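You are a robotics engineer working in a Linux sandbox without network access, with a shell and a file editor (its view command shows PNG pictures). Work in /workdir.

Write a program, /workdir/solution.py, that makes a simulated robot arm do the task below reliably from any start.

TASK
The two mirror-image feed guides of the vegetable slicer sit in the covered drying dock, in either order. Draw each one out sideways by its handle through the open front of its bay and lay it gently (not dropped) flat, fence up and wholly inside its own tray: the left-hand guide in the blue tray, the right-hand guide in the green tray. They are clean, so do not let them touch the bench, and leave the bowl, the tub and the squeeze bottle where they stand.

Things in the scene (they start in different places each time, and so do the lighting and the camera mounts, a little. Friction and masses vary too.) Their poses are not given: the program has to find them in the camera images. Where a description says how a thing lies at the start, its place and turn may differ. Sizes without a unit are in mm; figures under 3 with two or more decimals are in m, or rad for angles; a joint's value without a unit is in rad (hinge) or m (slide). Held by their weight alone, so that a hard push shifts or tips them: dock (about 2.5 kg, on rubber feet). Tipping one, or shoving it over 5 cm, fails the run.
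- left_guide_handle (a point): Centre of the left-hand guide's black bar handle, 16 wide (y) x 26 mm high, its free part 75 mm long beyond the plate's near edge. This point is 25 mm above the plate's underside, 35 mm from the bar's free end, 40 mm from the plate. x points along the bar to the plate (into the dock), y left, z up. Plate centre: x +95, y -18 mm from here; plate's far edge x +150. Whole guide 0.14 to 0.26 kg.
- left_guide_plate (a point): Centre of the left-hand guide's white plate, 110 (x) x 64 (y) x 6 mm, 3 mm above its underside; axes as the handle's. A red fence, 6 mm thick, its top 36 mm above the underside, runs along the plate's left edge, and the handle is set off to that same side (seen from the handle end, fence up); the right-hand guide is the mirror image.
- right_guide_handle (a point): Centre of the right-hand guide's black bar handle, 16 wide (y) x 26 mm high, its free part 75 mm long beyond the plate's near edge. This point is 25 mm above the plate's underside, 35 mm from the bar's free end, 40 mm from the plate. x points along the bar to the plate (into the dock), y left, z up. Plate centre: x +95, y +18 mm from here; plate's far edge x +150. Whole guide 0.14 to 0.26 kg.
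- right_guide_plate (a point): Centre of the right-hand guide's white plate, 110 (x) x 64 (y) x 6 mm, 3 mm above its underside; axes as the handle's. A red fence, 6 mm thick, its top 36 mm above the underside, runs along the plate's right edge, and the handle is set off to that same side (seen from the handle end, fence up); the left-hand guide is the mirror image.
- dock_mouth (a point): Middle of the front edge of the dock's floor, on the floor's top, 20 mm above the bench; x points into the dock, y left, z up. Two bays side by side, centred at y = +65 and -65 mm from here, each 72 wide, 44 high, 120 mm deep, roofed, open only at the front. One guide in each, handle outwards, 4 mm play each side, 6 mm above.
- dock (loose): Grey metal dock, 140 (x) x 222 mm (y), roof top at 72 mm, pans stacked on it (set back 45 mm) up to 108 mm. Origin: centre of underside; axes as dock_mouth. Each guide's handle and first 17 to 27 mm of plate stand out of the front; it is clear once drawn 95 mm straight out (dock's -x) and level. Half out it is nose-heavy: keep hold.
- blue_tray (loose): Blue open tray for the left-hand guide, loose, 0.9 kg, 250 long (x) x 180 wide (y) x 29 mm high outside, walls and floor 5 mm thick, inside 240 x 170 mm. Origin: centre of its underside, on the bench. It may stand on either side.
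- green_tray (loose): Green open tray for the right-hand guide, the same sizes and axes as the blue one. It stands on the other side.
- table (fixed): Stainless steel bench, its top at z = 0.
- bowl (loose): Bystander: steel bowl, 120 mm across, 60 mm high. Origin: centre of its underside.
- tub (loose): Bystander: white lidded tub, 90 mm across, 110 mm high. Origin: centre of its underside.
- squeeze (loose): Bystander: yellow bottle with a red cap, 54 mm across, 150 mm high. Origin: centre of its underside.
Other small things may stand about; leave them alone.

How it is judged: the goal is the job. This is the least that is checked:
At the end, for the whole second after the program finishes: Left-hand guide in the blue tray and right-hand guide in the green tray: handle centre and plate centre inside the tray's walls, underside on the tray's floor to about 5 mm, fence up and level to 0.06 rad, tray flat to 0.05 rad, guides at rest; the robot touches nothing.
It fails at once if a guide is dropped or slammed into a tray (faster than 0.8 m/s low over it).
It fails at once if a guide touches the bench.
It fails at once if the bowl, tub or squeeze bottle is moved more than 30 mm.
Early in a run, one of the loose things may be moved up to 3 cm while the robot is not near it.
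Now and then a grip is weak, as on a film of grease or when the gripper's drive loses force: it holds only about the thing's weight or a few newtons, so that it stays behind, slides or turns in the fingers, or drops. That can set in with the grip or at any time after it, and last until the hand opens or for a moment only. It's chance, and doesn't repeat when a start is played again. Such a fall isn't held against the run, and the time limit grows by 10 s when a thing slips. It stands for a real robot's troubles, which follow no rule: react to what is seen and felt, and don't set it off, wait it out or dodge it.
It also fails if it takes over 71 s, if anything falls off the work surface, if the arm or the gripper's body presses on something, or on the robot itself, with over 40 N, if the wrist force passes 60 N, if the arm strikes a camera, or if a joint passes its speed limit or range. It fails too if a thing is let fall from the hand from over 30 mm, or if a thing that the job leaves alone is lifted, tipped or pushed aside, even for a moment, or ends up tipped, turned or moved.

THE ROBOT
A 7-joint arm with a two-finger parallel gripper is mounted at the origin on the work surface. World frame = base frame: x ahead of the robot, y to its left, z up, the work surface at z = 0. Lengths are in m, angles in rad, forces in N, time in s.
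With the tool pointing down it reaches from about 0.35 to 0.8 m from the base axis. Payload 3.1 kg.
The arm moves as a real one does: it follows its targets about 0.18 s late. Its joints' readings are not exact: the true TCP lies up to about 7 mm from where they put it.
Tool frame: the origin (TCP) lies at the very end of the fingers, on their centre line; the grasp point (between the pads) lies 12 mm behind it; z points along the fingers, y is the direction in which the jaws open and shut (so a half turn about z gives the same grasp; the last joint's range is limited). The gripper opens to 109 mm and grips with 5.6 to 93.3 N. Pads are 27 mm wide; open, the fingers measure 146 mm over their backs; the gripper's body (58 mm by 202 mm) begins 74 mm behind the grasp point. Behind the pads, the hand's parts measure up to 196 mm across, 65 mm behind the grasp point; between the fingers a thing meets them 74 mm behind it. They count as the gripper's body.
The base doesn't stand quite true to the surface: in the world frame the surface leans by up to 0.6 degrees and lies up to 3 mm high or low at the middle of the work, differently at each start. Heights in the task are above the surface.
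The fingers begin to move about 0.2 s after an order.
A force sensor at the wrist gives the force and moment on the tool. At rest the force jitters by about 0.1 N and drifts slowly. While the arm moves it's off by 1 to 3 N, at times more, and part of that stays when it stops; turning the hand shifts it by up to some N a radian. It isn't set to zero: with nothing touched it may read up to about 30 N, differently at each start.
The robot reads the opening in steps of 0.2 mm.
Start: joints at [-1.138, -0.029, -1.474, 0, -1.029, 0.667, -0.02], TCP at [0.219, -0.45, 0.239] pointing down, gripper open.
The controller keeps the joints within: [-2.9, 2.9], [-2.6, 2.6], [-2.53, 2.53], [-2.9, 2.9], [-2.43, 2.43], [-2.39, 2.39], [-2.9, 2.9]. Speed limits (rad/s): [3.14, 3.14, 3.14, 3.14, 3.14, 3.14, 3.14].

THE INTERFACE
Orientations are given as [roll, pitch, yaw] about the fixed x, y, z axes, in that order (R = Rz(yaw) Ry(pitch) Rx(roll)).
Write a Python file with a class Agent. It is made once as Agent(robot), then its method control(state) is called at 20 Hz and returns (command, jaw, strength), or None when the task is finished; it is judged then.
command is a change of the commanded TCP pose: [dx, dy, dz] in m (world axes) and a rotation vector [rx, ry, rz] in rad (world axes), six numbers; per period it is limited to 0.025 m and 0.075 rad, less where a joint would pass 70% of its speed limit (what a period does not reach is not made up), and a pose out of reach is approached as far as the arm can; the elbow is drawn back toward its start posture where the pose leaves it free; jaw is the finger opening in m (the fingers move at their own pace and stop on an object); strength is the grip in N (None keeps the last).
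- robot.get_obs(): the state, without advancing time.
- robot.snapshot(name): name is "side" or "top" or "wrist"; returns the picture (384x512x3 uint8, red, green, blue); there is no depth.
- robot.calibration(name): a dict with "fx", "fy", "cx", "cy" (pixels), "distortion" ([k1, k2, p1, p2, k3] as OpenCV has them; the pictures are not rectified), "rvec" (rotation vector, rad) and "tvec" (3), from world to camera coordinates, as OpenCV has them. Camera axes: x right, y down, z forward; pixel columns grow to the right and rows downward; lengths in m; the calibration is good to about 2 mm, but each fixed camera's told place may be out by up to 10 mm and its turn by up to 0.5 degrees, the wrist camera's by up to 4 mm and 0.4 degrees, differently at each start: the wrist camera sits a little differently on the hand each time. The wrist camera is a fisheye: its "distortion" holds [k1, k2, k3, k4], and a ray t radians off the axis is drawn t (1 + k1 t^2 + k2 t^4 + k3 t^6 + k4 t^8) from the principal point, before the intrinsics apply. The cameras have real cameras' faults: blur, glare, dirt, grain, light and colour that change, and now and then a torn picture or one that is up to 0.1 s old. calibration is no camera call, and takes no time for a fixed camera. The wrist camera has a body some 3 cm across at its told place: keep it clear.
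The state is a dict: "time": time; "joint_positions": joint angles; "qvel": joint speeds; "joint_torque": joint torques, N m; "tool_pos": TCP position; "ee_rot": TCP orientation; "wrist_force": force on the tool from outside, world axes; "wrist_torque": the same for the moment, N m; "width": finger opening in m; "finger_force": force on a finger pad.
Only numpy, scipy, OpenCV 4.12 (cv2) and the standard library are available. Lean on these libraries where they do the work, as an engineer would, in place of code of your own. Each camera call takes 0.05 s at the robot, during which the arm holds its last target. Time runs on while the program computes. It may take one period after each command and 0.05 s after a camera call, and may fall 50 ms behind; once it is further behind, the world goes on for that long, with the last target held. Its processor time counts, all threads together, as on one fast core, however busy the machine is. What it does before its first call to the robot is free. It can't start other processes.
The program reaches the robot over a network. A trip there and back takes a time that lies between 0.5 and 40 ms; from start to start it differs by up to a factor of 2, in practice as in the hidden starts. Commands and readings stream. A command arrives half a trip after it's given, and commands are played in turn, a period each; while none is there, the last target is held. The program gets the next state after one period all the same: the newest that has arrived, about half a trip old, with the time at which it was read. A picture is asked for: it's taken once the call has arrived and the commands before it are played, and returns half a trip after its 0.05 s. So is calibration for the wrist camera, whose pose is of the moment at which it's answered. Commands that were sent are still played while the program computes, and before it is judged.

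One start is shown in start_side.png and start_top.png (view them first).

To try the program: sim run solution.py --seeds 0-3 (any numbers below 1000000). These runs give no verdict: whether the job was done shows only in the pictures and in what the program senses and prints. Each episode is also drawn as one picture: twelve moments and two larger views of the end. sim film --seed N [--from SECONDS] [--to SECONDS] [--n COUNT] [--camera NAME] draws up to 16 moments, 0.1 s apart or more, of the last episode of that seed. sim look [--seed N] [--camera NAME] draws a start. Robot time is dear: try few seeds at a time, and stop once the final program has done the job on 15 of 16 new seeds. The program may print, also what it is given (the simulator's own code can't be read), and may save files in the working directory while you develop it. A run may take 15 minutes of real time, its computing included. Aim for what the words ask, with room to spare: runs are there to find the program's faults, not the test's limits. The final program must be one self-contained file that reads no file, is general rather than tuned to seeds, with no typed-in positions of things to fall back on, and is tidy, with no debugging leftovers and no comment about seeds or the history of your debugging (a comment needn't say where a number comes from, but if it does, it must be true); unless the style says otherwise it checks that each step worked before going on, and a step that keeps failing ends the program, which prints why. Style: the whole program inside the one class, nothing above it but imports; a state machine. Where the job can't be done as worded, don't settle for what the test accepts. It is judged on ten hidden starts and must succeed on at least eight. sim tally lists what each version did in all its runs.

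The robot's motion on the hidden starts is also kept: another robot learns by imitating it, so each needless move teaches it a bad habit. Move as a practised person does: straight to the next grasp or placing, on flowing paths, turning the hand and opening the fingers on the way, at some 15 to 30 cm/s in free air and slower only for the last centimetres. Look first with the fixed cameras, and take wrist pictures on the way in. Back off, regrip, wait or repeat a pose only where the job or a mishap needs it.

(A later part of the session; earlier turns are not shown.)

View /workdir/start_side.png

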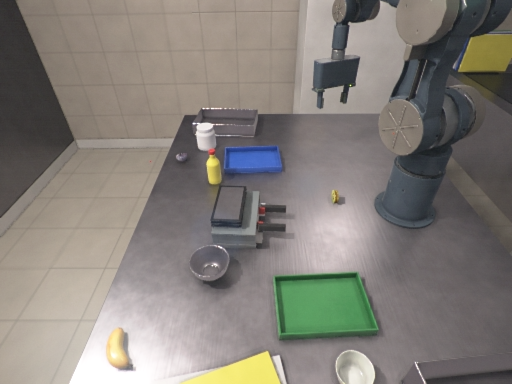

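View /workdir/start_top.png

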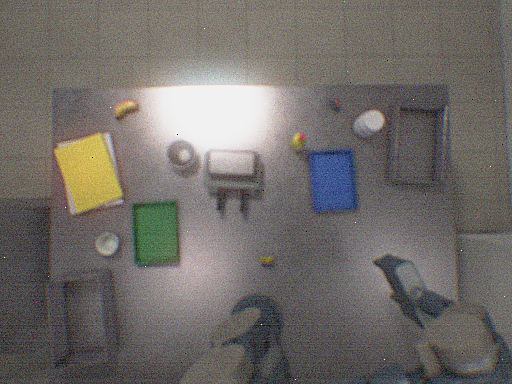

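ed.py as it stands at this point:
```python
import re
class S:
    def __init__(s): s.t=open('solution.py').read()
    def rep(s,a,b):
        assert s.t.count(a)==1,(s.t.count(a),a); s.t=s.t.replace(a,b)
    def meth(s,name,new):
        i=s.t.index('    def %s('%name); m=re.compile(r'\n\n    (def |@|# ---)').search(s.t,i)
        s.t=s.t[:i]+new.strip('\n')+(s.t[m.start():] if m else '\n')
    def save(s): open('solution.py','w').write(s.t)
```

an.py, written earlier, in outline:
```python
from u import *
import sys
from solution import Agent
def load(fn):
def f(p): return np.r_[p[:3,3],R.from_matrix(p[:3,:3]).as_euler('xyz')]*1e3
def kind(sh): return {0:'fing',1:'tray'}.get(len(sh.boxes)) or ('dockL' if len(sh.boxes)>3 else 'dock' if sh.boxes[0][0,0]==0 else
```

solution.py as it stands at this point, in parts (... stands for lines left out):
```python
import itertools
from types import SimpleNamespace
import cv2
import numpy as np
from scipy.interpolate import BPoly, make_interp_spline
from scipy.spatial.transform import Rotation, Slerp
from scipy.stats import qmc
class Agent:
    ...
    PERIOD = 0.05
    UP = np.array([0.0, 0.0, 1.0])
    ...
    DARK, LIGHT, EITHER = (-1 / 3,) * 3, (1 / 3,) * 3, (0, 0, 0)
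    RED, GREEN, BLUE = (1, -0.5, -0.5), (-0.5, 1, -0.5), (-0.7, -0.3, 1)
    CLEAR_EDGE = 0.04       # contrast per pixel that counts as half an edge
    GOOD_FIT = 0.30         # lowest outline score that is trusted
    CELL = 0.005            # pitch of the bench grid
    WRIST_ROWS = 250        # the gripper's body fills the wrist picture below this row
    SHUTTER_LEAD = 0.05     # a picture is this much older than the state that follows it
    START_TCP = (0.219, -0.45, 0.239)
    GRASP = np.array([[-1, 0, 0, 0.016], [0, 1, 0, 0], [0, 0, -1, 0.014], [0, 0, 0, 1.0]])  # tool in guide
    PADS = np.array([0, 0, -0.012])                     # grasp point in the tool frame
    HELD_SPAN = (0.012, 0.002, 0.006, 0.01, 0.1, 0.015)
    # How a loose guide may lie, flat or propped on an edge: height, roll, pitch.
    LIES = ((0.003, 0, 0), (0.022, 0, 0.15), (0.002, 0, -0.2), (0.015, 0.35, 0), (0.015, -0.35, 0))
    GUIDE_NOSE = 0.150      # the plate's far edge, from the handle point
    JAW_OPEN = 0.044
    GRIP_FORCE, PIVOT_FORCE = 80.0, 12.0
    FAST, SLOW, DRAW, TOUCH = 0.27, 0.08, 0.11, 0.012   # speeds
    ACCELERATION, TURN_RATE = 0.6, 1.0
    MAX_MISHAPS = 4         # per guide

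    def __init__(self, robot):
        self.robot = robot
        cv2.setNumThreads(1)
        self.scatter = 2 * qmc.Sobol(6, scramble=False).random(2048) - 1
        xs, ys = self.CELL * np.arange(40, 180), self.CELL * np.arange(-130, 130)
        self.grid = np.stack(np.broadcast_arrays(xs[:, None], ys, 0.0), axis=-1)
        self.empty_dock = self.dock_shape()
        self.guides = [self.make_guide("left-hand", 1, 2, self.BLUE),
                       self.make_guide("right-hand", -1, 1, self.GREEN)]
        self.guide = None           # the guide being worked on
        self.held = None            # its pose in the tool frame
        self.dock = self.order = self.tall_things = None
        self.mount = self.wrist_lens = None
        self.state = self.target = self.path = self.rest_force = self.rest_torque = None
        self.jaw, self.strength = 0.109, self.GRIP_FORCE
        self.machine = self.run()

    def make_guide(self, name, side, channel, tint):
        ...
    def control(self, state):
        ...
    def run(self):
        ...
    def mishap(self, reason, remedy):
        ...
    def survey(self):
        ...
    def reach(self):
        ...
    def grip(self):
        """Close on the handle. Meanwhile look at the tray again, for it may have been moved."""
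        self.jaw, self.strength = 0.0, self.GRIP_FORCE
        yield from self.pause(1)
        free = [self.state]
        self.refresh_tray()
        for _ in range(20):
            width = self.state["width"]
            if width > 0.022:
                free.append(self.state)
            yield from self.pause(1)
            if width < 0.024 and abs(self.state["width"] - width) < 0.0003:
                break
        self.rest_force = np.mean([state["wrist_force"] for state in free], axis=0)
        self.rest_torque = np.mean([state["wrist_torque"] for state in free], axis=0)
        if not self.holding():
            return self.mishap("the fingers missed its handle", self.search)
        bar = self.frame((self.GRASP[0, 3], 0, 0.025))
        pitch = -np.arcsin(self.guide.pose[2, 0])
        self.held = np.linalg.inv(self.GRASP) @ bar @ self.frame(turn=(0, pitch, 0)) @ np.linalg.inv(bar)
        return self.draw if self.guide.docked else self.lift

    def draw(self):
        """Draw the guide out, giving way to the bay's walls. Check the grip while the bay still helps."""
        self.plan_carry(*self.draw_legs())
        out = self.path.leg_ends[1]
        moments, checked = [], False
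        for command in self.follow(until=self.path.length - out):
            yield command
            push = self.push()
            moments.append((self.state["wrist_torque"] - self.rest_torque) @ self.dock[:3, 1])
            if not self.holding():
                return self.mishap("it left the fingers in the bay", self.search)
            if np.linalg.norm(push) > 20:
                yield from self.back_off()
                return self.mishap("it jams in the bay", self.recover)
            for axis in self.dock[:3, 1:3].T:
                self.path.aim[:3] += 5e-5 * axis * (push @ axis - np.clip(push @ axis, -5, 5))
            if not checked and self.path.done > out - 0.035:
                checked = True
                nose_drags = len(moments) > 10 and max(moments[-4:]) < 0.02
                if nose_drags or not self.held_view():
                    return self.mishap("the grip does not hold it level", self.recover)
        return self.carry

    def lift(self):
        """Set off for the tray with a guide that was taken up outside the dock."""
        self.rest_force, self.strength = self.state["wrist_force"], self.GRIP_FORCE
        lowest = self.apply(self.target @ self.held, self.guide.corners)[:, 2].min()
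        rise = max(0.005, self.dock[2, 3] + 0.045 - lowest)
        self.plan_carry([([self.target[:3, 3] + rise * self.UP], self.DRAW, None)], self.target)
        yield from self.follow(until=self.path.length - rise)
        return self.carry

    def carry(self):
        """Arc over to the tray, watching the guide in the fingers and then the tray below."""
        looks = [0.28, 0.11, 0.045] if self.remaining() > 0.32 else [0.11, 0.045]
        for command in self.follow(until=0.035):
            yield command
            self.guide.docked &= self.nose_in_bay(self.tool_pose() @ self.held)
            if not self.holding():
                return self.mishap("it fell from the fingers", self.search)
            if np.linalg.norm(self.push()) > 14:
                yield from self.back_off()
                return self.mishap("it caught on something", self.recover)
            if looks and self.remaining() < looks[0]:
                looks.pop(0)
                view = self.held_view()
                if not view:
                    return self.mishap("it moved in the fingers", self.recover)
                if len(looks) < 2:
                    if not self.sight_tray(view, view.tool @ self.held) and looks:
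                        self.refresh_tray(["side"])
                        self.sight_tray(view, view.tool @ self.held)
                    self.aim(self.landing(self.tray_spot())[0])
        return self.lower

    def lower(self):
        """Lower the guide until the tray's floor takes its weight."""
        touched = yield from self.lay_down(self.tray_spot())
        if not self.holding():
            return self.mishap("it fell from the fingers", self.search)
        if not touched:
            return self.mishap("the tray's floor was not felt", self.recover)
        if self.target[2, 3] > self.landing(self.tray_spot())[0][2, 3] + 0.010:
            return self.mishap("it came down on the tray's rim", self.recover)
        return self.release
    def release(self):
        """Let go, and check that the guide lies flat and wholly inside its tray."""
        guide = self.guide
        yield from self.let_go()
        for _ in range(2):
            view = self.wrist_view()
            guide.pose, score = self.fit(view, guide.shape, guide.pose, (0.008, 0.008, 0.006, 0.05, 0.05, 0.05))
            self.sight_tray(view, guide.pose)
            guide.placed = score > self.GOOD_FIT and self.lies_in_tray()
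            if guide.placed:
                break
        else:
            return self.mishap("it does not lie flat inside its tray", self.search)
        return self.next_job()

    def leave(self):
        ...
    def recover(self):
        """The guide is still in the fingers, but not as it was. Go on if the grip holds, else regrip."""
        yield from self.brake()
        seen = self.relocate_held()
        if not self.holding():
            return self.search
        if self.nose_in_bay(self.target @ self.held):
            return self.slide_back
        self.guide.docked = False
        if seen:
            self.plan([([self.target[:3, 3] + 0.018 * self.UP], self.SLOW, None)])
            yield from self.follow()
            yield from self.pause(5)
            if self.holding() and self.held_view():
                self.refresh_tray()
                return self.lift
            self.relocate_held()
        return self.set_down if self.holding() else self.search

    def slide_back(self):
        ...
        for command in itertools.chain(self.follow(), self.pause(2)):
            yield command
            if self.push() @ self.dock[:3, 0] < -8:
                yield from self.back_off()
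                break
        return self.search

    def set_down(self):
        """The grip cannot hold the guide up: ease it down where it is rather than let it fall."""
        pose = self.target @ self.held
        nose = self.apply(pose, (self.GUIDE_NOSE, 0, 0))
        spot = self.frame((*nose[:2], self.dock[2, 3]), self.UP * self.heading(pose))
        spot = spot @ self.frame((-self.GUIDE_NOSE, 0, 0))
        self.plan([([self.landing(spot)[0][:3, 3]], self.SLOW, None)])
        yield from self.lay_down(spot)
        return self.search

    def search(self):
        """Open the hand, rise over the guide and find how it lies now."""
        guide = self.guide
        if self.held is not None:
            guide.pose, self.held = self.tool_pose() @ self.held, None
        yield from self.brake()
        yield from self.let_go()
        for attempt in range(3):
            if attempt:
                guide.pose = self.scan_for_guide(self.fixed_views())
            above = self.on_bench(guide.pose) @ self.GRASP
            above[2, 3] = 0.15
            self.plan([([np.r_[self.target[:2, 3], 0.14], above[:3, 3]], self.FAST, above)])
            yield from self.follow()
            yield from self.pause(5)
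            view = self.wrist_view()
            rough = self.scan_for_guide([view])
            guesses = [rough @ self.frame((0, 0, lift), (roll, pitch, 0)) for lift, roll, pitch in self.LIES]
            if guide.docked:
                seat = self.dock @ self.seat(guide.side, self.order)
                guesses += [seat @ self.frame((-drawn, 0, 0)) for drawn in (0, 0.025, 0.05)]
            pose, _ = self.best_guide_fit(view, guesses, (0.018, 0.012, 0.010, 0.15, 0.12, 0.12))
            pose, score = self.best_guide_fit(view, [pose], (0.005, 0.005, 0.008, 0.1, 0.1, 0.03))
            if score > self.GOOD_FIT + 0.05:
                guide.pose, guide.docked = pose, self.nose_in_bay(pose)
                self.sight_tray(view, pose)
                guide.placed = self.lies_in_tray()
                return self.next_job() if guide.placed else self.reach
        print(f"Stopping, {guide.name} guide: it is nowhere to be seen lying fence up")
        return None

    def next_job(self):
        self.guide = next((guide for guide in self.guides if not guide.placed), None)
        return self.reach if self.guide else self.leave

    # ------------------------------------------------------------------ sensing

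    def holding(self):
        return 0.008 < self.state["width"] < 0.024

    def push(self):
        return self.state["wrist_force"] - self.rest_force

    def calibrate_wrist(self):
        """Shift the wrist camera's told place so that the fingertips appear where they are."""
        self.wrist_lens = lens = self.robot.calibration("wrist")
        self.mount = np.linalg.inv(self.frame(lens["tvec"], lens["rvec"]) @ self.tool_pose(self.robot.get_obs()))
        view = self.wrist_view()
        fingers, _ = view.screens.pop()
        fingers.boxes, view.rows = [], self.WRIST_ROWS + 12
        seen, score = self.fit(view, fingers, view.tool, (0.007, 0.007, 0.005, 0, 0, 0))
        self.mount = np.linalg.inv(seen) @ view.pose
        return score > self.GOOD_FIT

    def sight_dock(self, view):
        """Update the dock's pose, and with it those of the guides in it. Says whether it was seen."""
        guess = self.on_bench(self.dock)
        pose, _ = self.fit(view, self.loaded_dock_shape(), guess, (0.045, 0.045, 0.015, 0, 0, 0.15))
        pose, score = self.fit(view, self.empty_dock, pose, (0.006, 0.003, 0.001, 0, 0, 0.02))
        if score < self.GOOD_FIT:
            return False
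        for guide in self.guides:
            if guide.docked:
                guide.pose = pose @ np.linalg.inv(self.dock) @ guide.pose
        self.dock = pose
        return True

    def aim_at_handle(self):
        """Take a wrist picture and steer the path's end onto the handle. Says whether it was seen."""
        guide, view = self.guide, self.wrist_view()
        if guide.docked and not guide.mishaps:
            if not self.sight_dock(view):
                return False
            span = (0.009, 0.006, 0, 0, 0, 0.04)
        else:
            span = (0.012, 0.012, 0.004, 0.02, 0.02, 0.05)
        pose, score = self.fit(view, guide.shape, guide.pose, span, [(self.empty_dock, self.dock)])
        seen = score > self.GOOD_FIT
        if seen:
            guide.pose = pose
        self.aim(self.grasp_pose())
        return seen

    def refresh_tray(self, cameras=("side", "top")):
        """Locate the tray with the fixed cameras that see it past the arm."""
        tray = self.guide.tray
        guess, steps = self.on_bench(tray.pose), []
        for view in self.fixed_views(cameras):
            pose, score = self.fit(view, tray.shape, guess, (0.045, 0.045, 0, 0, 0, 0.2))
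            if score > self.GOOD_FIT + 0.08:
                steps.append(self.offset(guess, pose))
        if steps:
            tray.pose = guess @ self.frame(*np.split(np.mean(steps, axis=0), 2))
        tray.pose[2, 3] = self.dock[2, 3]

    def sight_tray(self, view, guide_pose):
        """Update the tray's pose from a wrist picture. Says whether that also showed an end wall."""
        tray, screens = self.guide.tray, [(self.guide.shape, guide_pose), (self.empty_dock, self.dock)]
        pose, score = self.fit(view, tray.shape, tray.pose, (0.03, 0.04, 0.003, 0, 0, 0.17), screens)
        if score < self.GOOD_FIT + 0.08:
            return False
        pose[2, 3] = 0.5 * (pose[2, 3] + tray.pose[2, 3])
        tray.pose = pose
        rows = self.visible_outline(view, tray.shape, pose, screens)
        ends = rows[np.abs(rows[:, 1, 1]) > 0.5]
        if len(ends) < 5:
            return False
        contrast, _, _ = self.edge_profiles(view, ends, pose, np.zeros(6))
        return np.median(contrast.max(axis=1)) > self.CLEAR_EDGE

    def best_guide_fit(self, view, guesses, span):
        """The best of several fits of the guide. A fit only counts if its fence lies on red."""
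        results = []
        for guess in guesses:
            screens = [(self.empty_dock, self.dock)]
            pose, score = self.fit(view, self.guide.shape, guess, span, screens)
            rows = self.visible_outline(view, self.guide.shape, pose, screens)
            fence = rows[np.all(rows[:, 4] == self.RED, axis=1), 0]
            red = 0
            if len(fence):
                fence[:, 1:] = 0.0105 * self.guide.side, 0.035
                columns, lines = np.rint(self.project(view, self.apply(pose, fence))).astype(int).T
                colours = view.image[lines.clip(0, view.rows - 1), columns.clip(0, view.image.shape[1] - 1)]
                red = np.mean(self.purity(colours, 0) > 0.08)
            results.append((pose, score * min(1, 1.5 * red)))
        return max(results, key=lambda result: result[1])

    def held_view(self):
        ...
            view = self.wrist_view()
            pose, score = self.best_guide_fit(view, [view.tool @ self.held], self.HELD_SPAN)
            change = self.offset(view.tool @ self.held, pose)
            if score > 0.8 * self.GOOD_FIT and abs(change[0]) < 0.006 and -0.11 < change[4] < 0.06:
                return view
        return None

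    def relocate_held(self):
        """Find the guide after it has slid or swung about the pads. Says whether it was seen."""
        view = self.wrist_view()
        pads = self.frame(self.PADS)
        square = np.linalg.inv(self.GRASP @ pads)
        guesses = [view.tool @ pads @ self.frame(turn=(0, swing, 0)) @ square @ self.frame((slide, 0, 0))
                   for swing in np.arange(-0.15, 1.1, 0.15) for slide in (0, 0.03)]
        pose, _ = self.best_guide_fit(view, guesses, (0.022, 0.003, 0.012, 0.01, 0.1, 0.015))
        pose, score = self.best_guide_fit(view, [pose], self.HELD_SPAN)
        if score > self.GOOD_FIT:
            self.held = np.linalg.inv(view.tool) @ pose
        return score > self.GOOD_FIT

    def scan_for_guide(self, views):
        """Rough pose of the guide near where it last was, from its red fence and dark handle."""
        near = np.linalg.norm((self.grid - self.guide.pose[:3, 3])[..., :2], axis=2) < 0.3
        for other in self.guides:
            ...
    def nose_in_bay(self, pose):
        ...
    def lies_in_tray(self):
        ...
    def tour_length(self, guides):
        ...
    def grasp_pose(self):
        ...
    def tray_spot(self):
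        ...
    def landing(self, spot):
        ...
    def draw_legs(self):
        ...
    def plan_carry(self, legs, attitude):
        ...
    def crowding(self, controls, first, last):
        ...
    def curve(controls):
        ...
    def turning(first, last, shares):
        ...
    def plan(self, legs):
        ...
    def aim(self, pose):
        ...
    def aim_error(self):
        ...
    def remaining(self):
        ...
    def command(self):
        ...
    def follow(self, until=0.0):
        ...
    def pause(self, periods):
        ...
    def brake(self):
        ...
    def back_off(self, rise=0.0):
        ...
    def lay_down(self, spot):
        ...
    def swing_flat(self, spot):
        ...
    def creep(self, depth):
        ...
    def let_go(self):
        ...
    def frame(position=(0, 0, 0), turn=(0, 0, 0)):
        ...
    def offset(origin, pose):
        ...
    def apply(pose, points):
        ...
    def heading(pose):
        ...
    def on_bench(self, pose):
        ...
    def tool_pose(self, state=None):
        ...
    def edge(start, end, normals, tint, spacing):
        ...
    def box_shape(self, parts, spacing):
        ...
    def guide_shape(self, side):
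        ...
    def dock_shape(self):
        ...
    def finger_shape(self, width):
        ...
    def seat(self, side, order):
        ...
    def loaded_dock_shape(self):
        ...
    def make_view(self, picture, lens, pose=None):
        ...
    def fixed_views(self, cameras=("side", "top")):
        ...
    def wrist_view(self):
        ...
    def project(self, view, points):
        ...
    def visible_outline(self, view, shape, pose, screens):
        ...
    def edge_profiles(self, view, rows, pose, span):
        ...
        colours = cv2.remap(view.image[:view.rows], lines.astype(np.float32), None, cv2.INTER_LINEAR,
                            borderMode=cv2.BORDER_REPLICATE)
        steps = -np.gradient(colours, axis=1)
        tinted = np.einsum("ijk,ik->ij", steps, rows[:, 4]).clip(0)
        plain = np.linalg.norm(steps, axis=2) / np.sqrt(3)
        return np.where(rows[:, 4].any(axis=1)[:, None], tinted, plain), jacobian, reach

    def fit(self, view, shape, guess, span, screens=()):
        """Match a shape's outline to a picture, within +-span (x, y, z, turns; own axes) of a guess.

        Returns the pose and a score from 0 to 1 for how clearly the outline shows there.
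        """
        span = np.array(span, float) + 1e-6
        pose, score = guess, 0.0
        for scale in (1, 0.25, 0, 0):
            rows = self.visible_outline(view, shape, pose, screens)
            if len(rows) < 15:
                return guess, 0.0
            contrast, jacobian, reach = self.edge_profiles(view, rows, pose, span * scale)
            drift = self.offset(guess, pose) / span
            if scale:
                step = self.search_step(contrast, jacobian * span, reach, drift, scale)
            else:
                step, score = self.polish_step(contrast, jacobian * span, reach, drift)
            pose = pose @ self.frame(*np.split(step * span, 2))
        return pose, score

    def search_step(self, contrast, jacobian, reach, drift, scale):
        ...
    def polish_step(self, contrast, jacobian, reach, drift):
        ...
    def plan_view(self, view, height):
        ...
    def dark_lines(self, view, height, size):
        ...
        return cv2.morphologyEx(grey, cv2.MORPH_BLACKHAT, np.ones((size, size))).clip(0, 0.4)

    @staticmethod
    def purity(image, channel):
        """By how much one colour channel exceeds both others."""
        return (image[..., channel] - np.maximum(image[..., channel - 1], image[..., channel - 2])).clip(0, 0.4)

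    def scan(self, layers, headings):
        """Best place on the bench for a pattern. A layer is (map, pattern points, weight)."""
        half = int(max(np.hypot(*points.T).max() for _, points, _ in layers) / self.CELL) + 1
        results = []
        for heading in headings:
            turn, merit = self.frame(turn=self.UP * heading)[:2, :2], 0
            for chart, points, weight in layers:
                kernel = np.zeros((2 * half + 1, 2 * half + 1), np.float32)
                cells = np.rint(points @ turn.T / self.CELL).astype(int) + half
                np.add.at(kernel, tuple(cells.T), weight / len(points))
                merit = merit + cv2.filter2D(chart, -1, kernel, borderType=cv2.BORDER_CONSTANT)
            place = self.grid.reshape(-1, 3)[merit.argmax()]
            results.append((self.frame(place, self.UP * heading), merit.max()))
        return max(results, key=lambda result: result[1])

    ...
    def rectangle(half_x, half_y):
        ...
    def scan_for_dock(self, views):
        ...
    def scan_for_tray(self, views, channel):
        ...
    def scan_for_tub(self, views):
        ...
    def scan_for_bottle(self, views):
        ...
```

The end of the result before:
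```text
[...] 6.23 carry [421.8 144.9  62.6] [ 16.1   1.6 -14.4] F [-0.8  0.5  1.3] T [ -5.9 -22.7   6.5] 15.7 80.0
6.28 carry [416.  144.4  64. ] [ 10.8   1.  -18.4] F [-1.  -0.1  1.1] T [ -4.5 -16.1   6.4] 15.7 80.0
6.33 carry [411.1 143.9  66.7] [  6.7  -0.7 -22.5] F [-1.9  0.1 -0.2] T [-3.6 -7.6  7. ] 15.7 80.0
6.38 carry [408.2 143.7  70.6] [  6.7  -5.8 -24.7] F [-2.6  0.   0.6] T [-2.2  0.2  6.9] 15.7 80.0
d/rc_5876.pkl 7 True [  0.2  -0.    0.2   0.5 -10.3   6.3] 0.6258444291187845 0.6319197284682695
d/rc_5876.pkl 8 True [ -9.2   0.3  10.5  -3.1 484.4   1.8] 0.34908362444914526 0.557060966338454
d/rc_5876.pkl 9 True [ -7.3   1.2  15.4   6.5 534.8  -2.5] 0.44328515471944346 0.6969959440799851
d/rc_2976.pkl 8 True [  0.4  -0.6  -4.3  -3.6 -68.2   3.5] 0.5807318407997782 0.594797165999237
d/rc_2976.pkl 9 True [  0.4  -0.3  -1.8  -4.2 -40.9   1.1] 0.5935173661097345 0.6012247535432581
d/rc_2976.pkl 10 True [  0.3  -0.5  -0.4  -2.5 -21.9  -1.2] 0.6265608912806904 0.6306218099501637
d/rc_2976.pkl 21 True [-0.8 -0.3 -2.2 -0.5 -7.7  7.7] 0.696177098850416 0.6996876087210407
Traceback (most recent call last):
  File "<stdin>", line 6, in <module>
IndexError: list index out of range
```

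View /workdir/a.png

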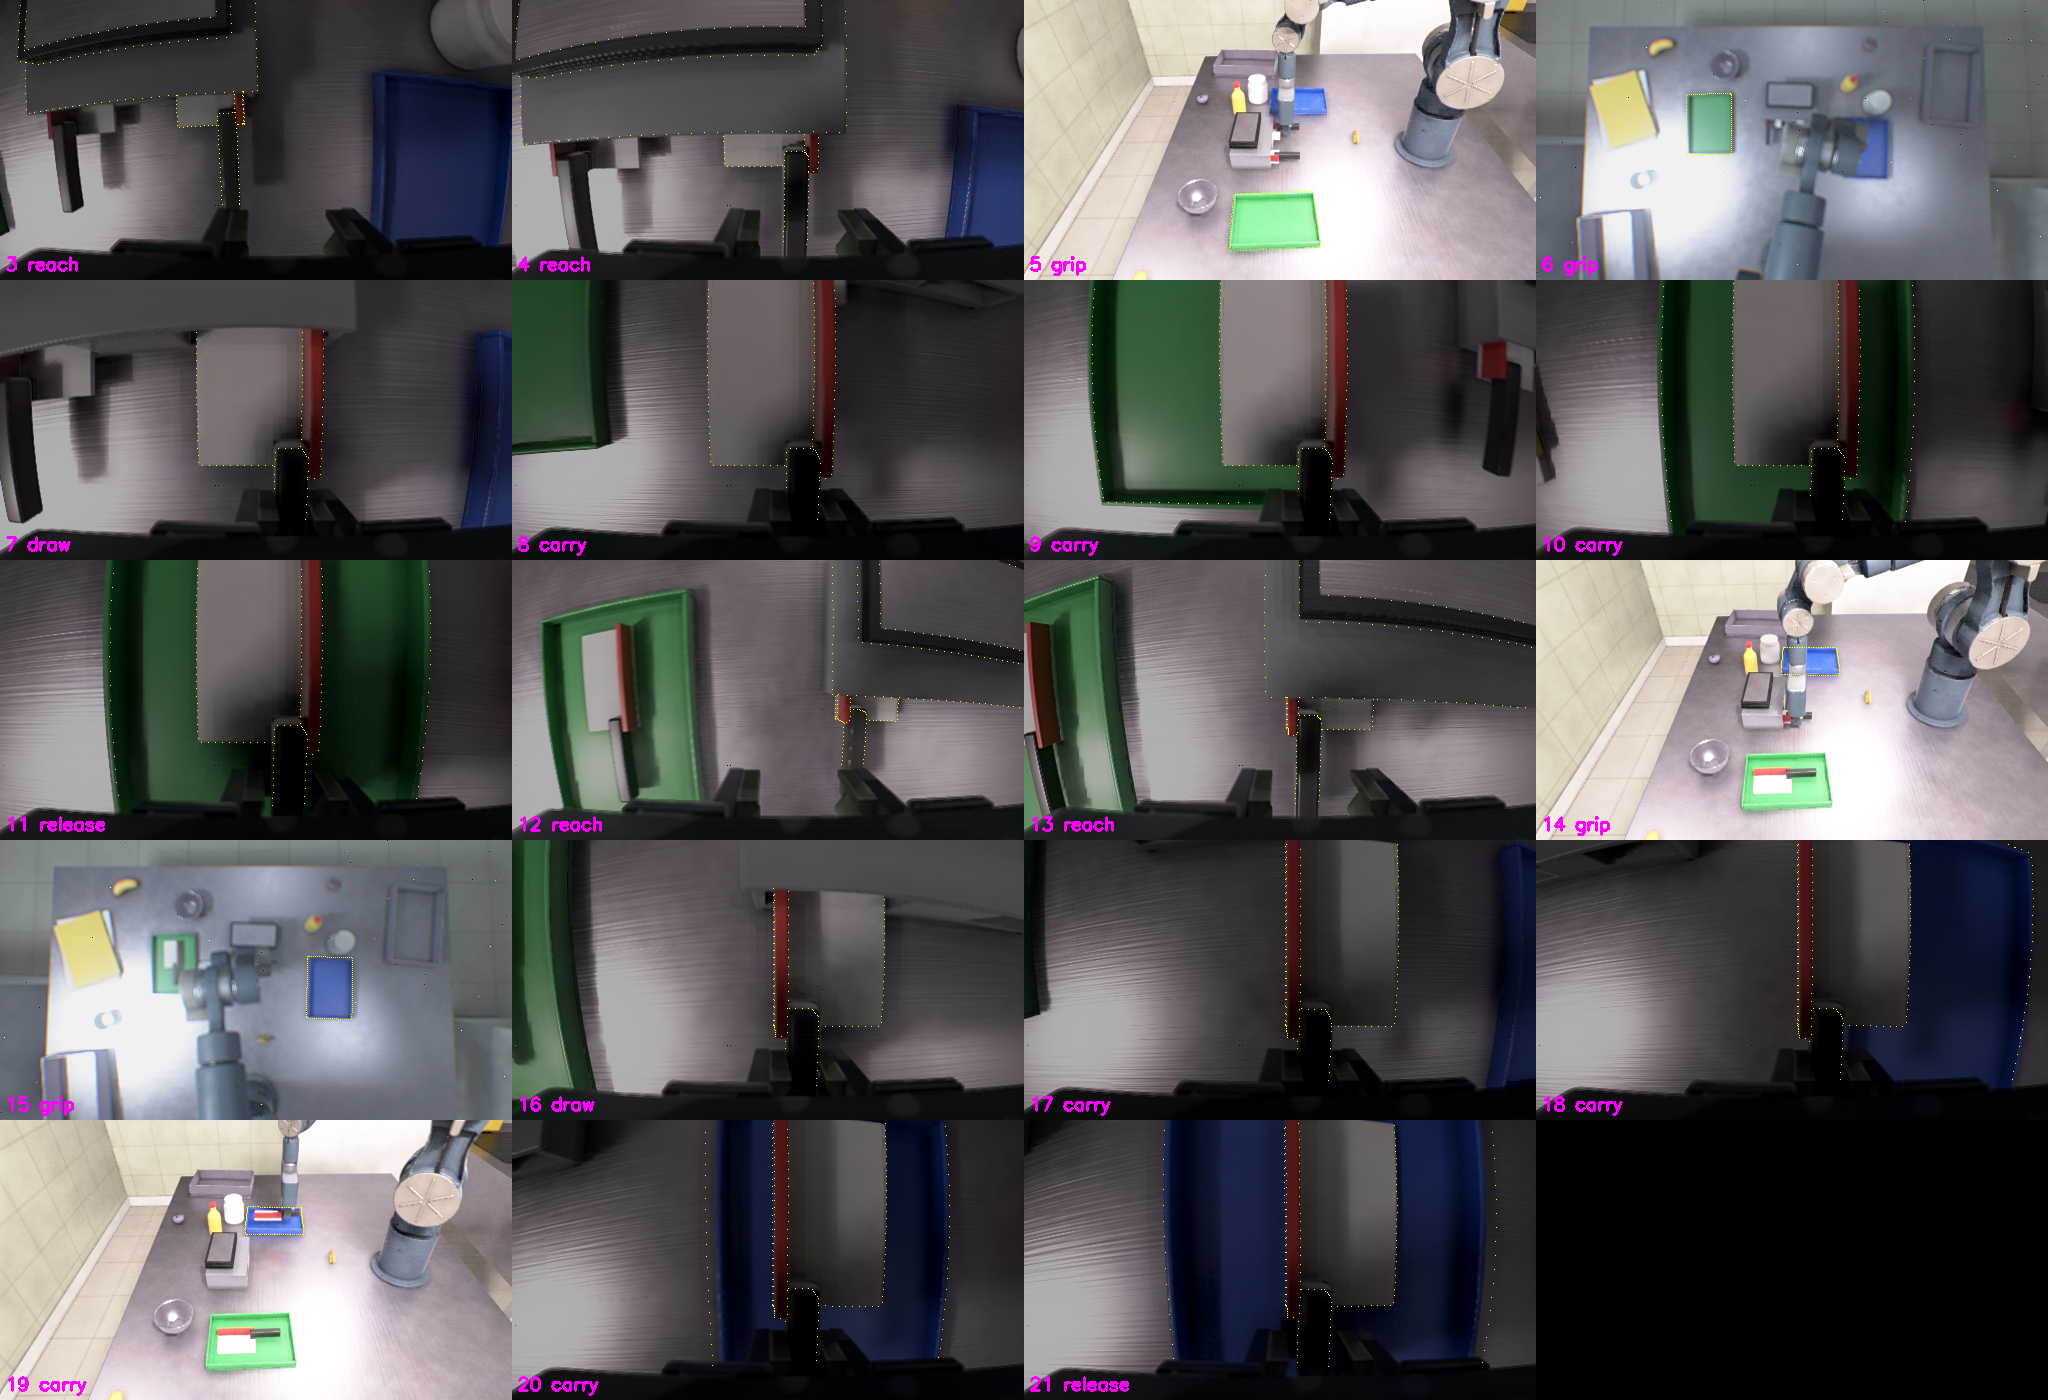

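```bash
cd /workdir; python3 - <<'E'
from ed import S
s=S()
s.meth('draw','''
    def draw(self):
        """Draw the guide out, giving way to the bay's walls. Check the grip while the bay still helps."""
        legs, attitude = self.draw_legs()
        self.plan_carry(legs, attitude)
        out, upright = self.path.leg_ends[1], attitude[2, 2] < -0.999
        moments, checked = [], False
        for command in self.follow(until=self.path.length - out):
            yield command
            push = self.push()
            for axis in self.dock[:3, 1:3].T:
                self.path.aim[:3] += 5e-5 * axis * (push @ axis - np.clip(push @ axis, -5, 5))
            moments.append((self.state["wrist_torque"] - self.rest_torque) @ self.dock[:3, 1])
            trouble = self.felt_trouble()
            if not (trouble or checked) and self.path.done > out - 0.035:
                checked = True
                if upright and len(moments) > 10 and max(moments[-4:]) < 0.02:
                    trouble = "the grip does not lift its nose"
                elif not self.held_view():
                    trouble = "it stays behind in the fingers"
            if trouble:
                yield from self.back_off()
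                return self.mishap(trouble, self.recover)
        return self.carry
''')
s.meth('carry','''
    def carry(self):
        """Arc over to the tray, watching the guide in the fingers and then the tray below."""
        arc_start = self.path.length - self.path.leg_ends[-3] - 0.01
        looks = [arc_start, 0.11, 0.045] if arc_start > 0.15 else [0.11, 0.045]
        twists = []
        for command in self.follow(until=0.035):
            yield command
            self.guide.docked &= self.nose_in_bay(self.tool_pose() @ self.held)
            twists.append(self.state["wrist_torque"][2])
            trouble = self.felt_trouble()
            if abs(twists[-1] - np.median(twists[-7:])) > 0.17:
                trouble = "its nose caught on something"
            if trouble:
                yield from self.back_off()
                return self.mishap(trouble, self.recover)
            if looks and self.remaining() < looks[0]:
                looks.pop(0)
                view = self.held_view()
                if not view:
                    return self.mishap("it moved in the fingers", self.recover)
                if len(looks) < 2:
                    if not self.sight_tray(view, view.tool @ self.held) and looks:
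                        self.refresh_tray(["side"])
                        self.sight_tray(view, view.tool @ self.held)
                    self.aim(self.landing(self.tray_spot())[0])
        return self.lower
''')
s.meth('holding','''
    def holding(self):
        return self.state["width"] > 0.008
''')
s.rep("    def calibrate_wrist(",'''    def felt_trouble(self):
        """What the fingers and the wrist say is wrong with the carried guide, if anything."""
        if not self.holding():
            return "it left the fingers"
        if self.state["finger_force"] < 0.4 * self.squeeze:
            return "the grip lost its force"
        if np.linalg.norm(self.push()) > 15:
            return "it ran against something"
        return None

    def calibrate_wrist(''')
s.rep("""        if not self.holding():
            return self.mishap("the fingers missed its handle", self.search)
""","""        self.squeeze = self.state["finger_force"]
        if not 0.012 < self.state["width"] < 0.020:
            return self.mishap("the fingers missed its handle", self.search)
        if self.squeeze < 0.5 * self.GRIP_FORCE:
            yield from self.let_go()
            return self.mishap("the fingers closed without force", self.grip)
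""")
s.rep("""if width < 0.024 and abs(self.state["width"] - width) < 0.0003:""","""if self.state["finger_force"] > 0.5 * self.GRIP_FORCE and abs(self.state["width"] - width) < 0.0003:""")
s.rep("self.rest_force = self.rest_torque = None","None\n        self.rest_force = self.rest_torque = self.squeeze = None    # readings that changes are felt against\n        self.camera_shift = {\"side\": np.zeros(3), \"top\": np.zeros(3)}")
s.rep("""self.state["wrist_force"], self.GRIP_FORCE
""","""self.state["wrist_force"], self.GRIP_FORCE
        self.squeeze = self.state["finger_force"]
""")
s.meth('held_view','''
    def swung(self, held, angle):
        """A pose in the fingers, turned nose-down about the pads."""
        return self.frame(self.PADS, (0, angle, 0)) @ self.frame(-self.PADS) @ held

    def held_view(self):
        """A wrist view that shows the guide sitting in the fingers as it did, or None after two tries."""
        for _ in range(2):
            view = self.wrist_view()
            pose, score = self.best_guide_fit(view, [view.tool @ self.held], self.HELD_SPAN)
            drooped = [view.tool @ self.swung(self.held, angle) for angle in (0.18, 0.3, 0.45, 0.6, 0.8)]
            _, rival = self.best_guide_fit(view, drooped, (0.004, 0.002, 0.004, 0.01, 0.015, 0.015), search=False)
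            change = self.offset(view.tool @ self.held, pose)
            if score > max(rival, 0.8 * self.GOOD_FIT) and abs(change[0]) < 0.006 and -0.12 < change[4] < 0.07:
                return view
        self.path.speed = 0.0
        return None
''')
s.meth('relocate_held','''
    def relocate_held(self):
        """Find the guide after it has slid or swung in the fingers. Says whether it was seen."""
        view = self.wrist_view()
        guesses = [view.tool @ self.swung(np.linalg.inv(self.GRASP), angle) @ self.frame((slide, 0, 0))
                   for angle in np.arange(-0.16, 1.15, 0.16) for slide in (0, 0.03)]
        pose, _ = self.best_guide_fit(view, guesses, (0.022, 0.003, 0.012, 0.01, 0.1, 0.015))
        pose, score = self.best_guide_fit(view, [pose], self.HELD_SPAN)
        if score > self.GOOD_FIT:
            self.held = np.linalg.inv(view.tool) @ pose
        return score > self.GOOD_FIT
''')
s.rep("def best_guide_fit(self, view, guesses, span):","def best_guide_fit(self, view, guesses, span, search=True):")
s.rep("self.guide.shape, guess, span, screens)","self.guide.shape, guess, span, screens, search)")
s.rep("guess, span, screens=()):","guess, span, screens=(), search=True):")
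s.rep("for scale in (1, 0.25, 0, 0):","for scale in (1, 0.25, 0, 0) if search else (0, 0):")
s.meth('refresh_tray','''
    def refresh_tray(self, cameras=("side", "top")):
        """Locate the tray with the fixed cameras that see it past the arm.

        Each camera is first shifted, once, to agree with the wrist camera about the dock.
        """
        tray = self.guide.tray
        guess, steps = self.on_bench(tray.pose), []
        for name, view in zip(cameras, self.fixed_views(cameras)):
            if not self.camera_shift[name].any():
                dock = self.on_bench(self.dock)
                seen, score = self.fit(view, self.empty_dock, dock, (0.025, 0.025, 0, 0, 0, 0.02))
                if score > self.CLEAR_FIT:
                    self.camera_shift[name] = (dock - seen)[:3, 3]
            view.pose[:3, 3] += self.camera_shift[name]
            pose, score = self.fit(view, tray.shape, guess, (0.05, 0.05, 0, 0, 0, 0.2))
            if score > self.CLEAR_FIT:
                steps.append(self.offset(guess, pose))
        if steps:
            tray.pose = guess @ self.frame(*np.split(np.mean(steps, axis=0), 2))
        tray.pose[2, 3] = self.dock[2, 3]
''')
s.meth('sight_tray','''
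    def sight_tray(self, view, guide_pose):
        """Update the tray's pose from a wrist picture: lengthwise only if an end shows. Says if one did."""
        tray, screens = self.guide.tray, [(self.guide.shape, guide_pose), (self.empty_dock, self.dock)]
        pose, score = self.fit(view, tray.shape, tray.pose, (0.03, 0.04, 0.007, 0, 0, 0.17), screens)
        if score < self.CLEAR_FIT:
            return False
        rows = self.visible_outline(view, tray.shape, pose, screens)
        ends = rows[np.abs(rows[:, 1, 1]) > 0.5, 0]
        end_shows = len(ends) >= 5
        if end_shows:
            inside, outside = (np.median(self.purity_at(view, self.apply(pose, ends * (stretch, 1, 1)), tray.channel))
                               for stretch in (0.97, 1.03))
            end_shows = outside < 0.5 * inside
        change = self.offset(tray.pose, pose) * (end_shows, 1, 0.7, 1, 1, 1)
        tray.pose = tray.pose @ self.frame(change[:3], change[3:])
        return end_shows
''')
s.meth('best_guide_fit','''
    def best_guide_fit(self, view, guesses, span, search=True):
        """The best of several fits of the guide. A fit only counts as far as its fence lies on red."""
        shape, screens, results = self.guide.shape, [(self.empty_dock, self.dock)], []
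        for guess in guesses:
            pose, score = self.fit(view, shape, guess, span, screens, search)
            rows = self.visible_outline(view, shape, pose, screens)
            fence = rows[np.all(rows[:, 4] == self.RED, axis=1), 0]
            fence[:, 1:] = 0.0105 * self.guide.side, 0.035
            red = np.mean(self.purity_at(view, self.apply(pose, fence), 0) > 0.06) if len(fence) else 0
            results.append((pose, score * min(1, 2 * red)))
        return max(results, key=lambda result: result[1])
''')
s.rep("    def scan(self",'''    def purity_at(self, view, points, channel):
        pixels = self.project(view, points).astype(np.float32)[None]
        return self.purity(cv2.remap(view.image, pixels, None, cv2.INTER_LINEAR), channel)[0]

    def scan(self''')
s.rep("    CELL = ","    CLEAR_FIT = 0.40        # the same for things that the arm may hide\n    CELL = ")
s.rep("def sight_dock(self, view):","def sight_dock(self, view, guess):")
s.rep("""        guess = self.on_bench(self.dock)
        pose, _ = self.fit(view, self.loaded_dock_shape(), guess,""","""        pose, _ = self.fit(view, self.loaded_dock_shape(), self.on_bench(guess),""")
s.rep("self.sight_dock(view):","self.sight_dock(view, self.dock):")
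s.rep("""            rough = self.scan_for_guide([view])
""","""            if guide.docked and not self.sight_dock(view, self.dock):
                self.sight_dock(view, self.scan_for_dock(self.fixed_views())[0])
            rough = self.scan_for_guide([view])
""")
s.rep("""        seen = self.relocate_held()
        if not self.holding():
            return self.search
""","""        seen = self.holding() and self.relocate_held()
        yield from self.pause(1)
        if not self.holding():
            return self.search
""")
s.meth('set_down','''
    def set_down(self):
        """The grip cannot hold the guide up: ease it down rather than let it fall, in its tray if over it."""
        pose = self.target @ self.held
        if np.all(np.abs(self.corners_in_tray(pose)[:4, :2]) < self.TRAY_INSIDE):
            touch, _ = self.landing(self.tray_spot())
            self.plan([([touch[:3, 3]], self.SLOW, touch)])
            return self.lower
        spot = self.on_bench(pose @ self.frame((self.GUIDE_NOSE, 0, 0)))
        spot = spot @ self.frame((-self.GUIDE_NOSE, 0, self.dock[2, 3]))
        self.plan([([self.landing(spot)[0][:3, 3]], self.SLOW, None)])
        yield from self.lay_down(spot)
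        return self.search
''')
s.meth('lies_in_tray','''
    def corners_in_tray(self, pose):
        """The plate's four corners and the handle's free end, in the tray's frame."""
        return self.apply(np.linalg.inv(self.guide.tray.pose) @ pose, self.guide.corners)

    def lies_in_tray(self):
        corners = self.corners_in_tray(self.guide.pose)
        flat = self.guide.pose[2, 2] > np.cos(0.08) and corners[:4, 2].max() < 0.020
        return bool(flat and np.all(np.abs(corners[:, :2]) < self.TRAY_INSIDE))
''')
s.rep("    JAW_OPEN =","    TRAY_INSIDE = (0.120, 0.085)    # half sizes\n    JAW_OPEN =")
s.save()
E
cat > t5.py <<'E'
from an import *
import time
from types import SimpleNamespace
A.path=SimpleNamespace()
for fn in sorted(glob.glob('d/r[bc]_*.pkl')):
  d=load(fn);out=[];seen=set()
  for j,sh,g,span,scr,p,sc in d['fits']:
    v=d['views'][j]
    if kind(sh)=='guide' and v.sname in('draw','carry') and j not in seen:
        seen.add(j);A.guide=A.guides[int(sh.boxes[1][1,1]>.03)];A.dock=scr[0][1];A.wrist_view=lambda:v;A.held=np.linalg.inv(v.tool)@g
        r=[];o=Agent.best_guide_fit
        def b(*a,**k): x=o(A,*a,**k);r.append(x[1]);return x
        A.best_guide_fit=b;t=time.process_time();ok=A.held_view();out.append('%s%.2f/%.2f'%('' if ok else '**',r[0],r[1]))
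  print(fn,*out,'%.3f'%(time.process_time()-t))
E
OMP_NUM_THREADS=1 python3 t5.py
```

```text
d/rb_14508.pkl 0.55/0.48 0.51/0.40 0.48/0.37 0.71/0.42 0.57/0.33 0.47/0.24 0.37/0.25 0.53/0.26 0.048
d/rb_200.pkl 0.53/0.47 0.47/0.38 0.53/0.40 0.65/0.44 0.54/0.34 0.39/0.21 0.39/0.24 0.56/0.25 0.038
d/rb_2976.pkl 0.66/0.26 0.59/0.25 0.61/0.22 0.65/0.24 0.57/0.43 0.49/0.39 0.53/0.39 0.63/0.40 0.057
d/rb_3482.pkl 0.63/0.47 0.54/0.32 0.60/0.39 0.64/0.42 0.56/0.30 0.65/0.26 0.59/0.26 0.70/0.30 0.055
d/rb_477.pkl 0.63/0.46 0.52/0.34 0.59/0.34 0.70/0.39 0.65/0.35 0.66/0.29 0.65/0.29 0.71/0.29 0.052
d/rb_5876.pkl 0.63/0.50 0.60/0.41 0.71/0.46 0.56/0.32 0.53/0.34 0.62/0.34 0.68/0.32 0.048
d/rb_6553.pkl 0.55/0.42 0.52/0.38 0.50/0.34 0.60/0.38 0.58/0.32 0.57/0.27 0.61/0.25 0.66/0.31 0.041
d/rb_6659.pkl 0.49/0.44 0.42/0.38 0.57/0.39 0.49/0.31 0.39/0.24 0.34/0.24 0.59/0.27 0.046
d/rc_14508.pkl 0.55/0.49 **0.00/0.00 **0.00/0.00 0.46/0.37 0.42/0.34 0.72/0.41 0.57/0.30 0.47/0.22 0.37/0.24 0.53/0.25 0.046
d/rc_2976.pkl 0.66/0.28 0.58/0.24 0.59/0.21 0.63/0.20 0.60/0.45 0.51/0.42 0.56/0.41 0.67/0.47 0.069
d/rc_477.pkl 0.63/0.49 0.60/0.40 0.71/0.46 0.052
d/rc_5876.pkl 0.63/0.50 **0.35/0.52 **0.44/0.61 0.56/0.33 0.53/0.34 0.62/0.35 0.67/0.33 0.051
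d/rc_6659.pkl 0.45/0.44 0.40/0.37 0.63/0.44 0.49/0.30 0.37/0.23 0.35/0.24 0.58/0.26 0.049
```

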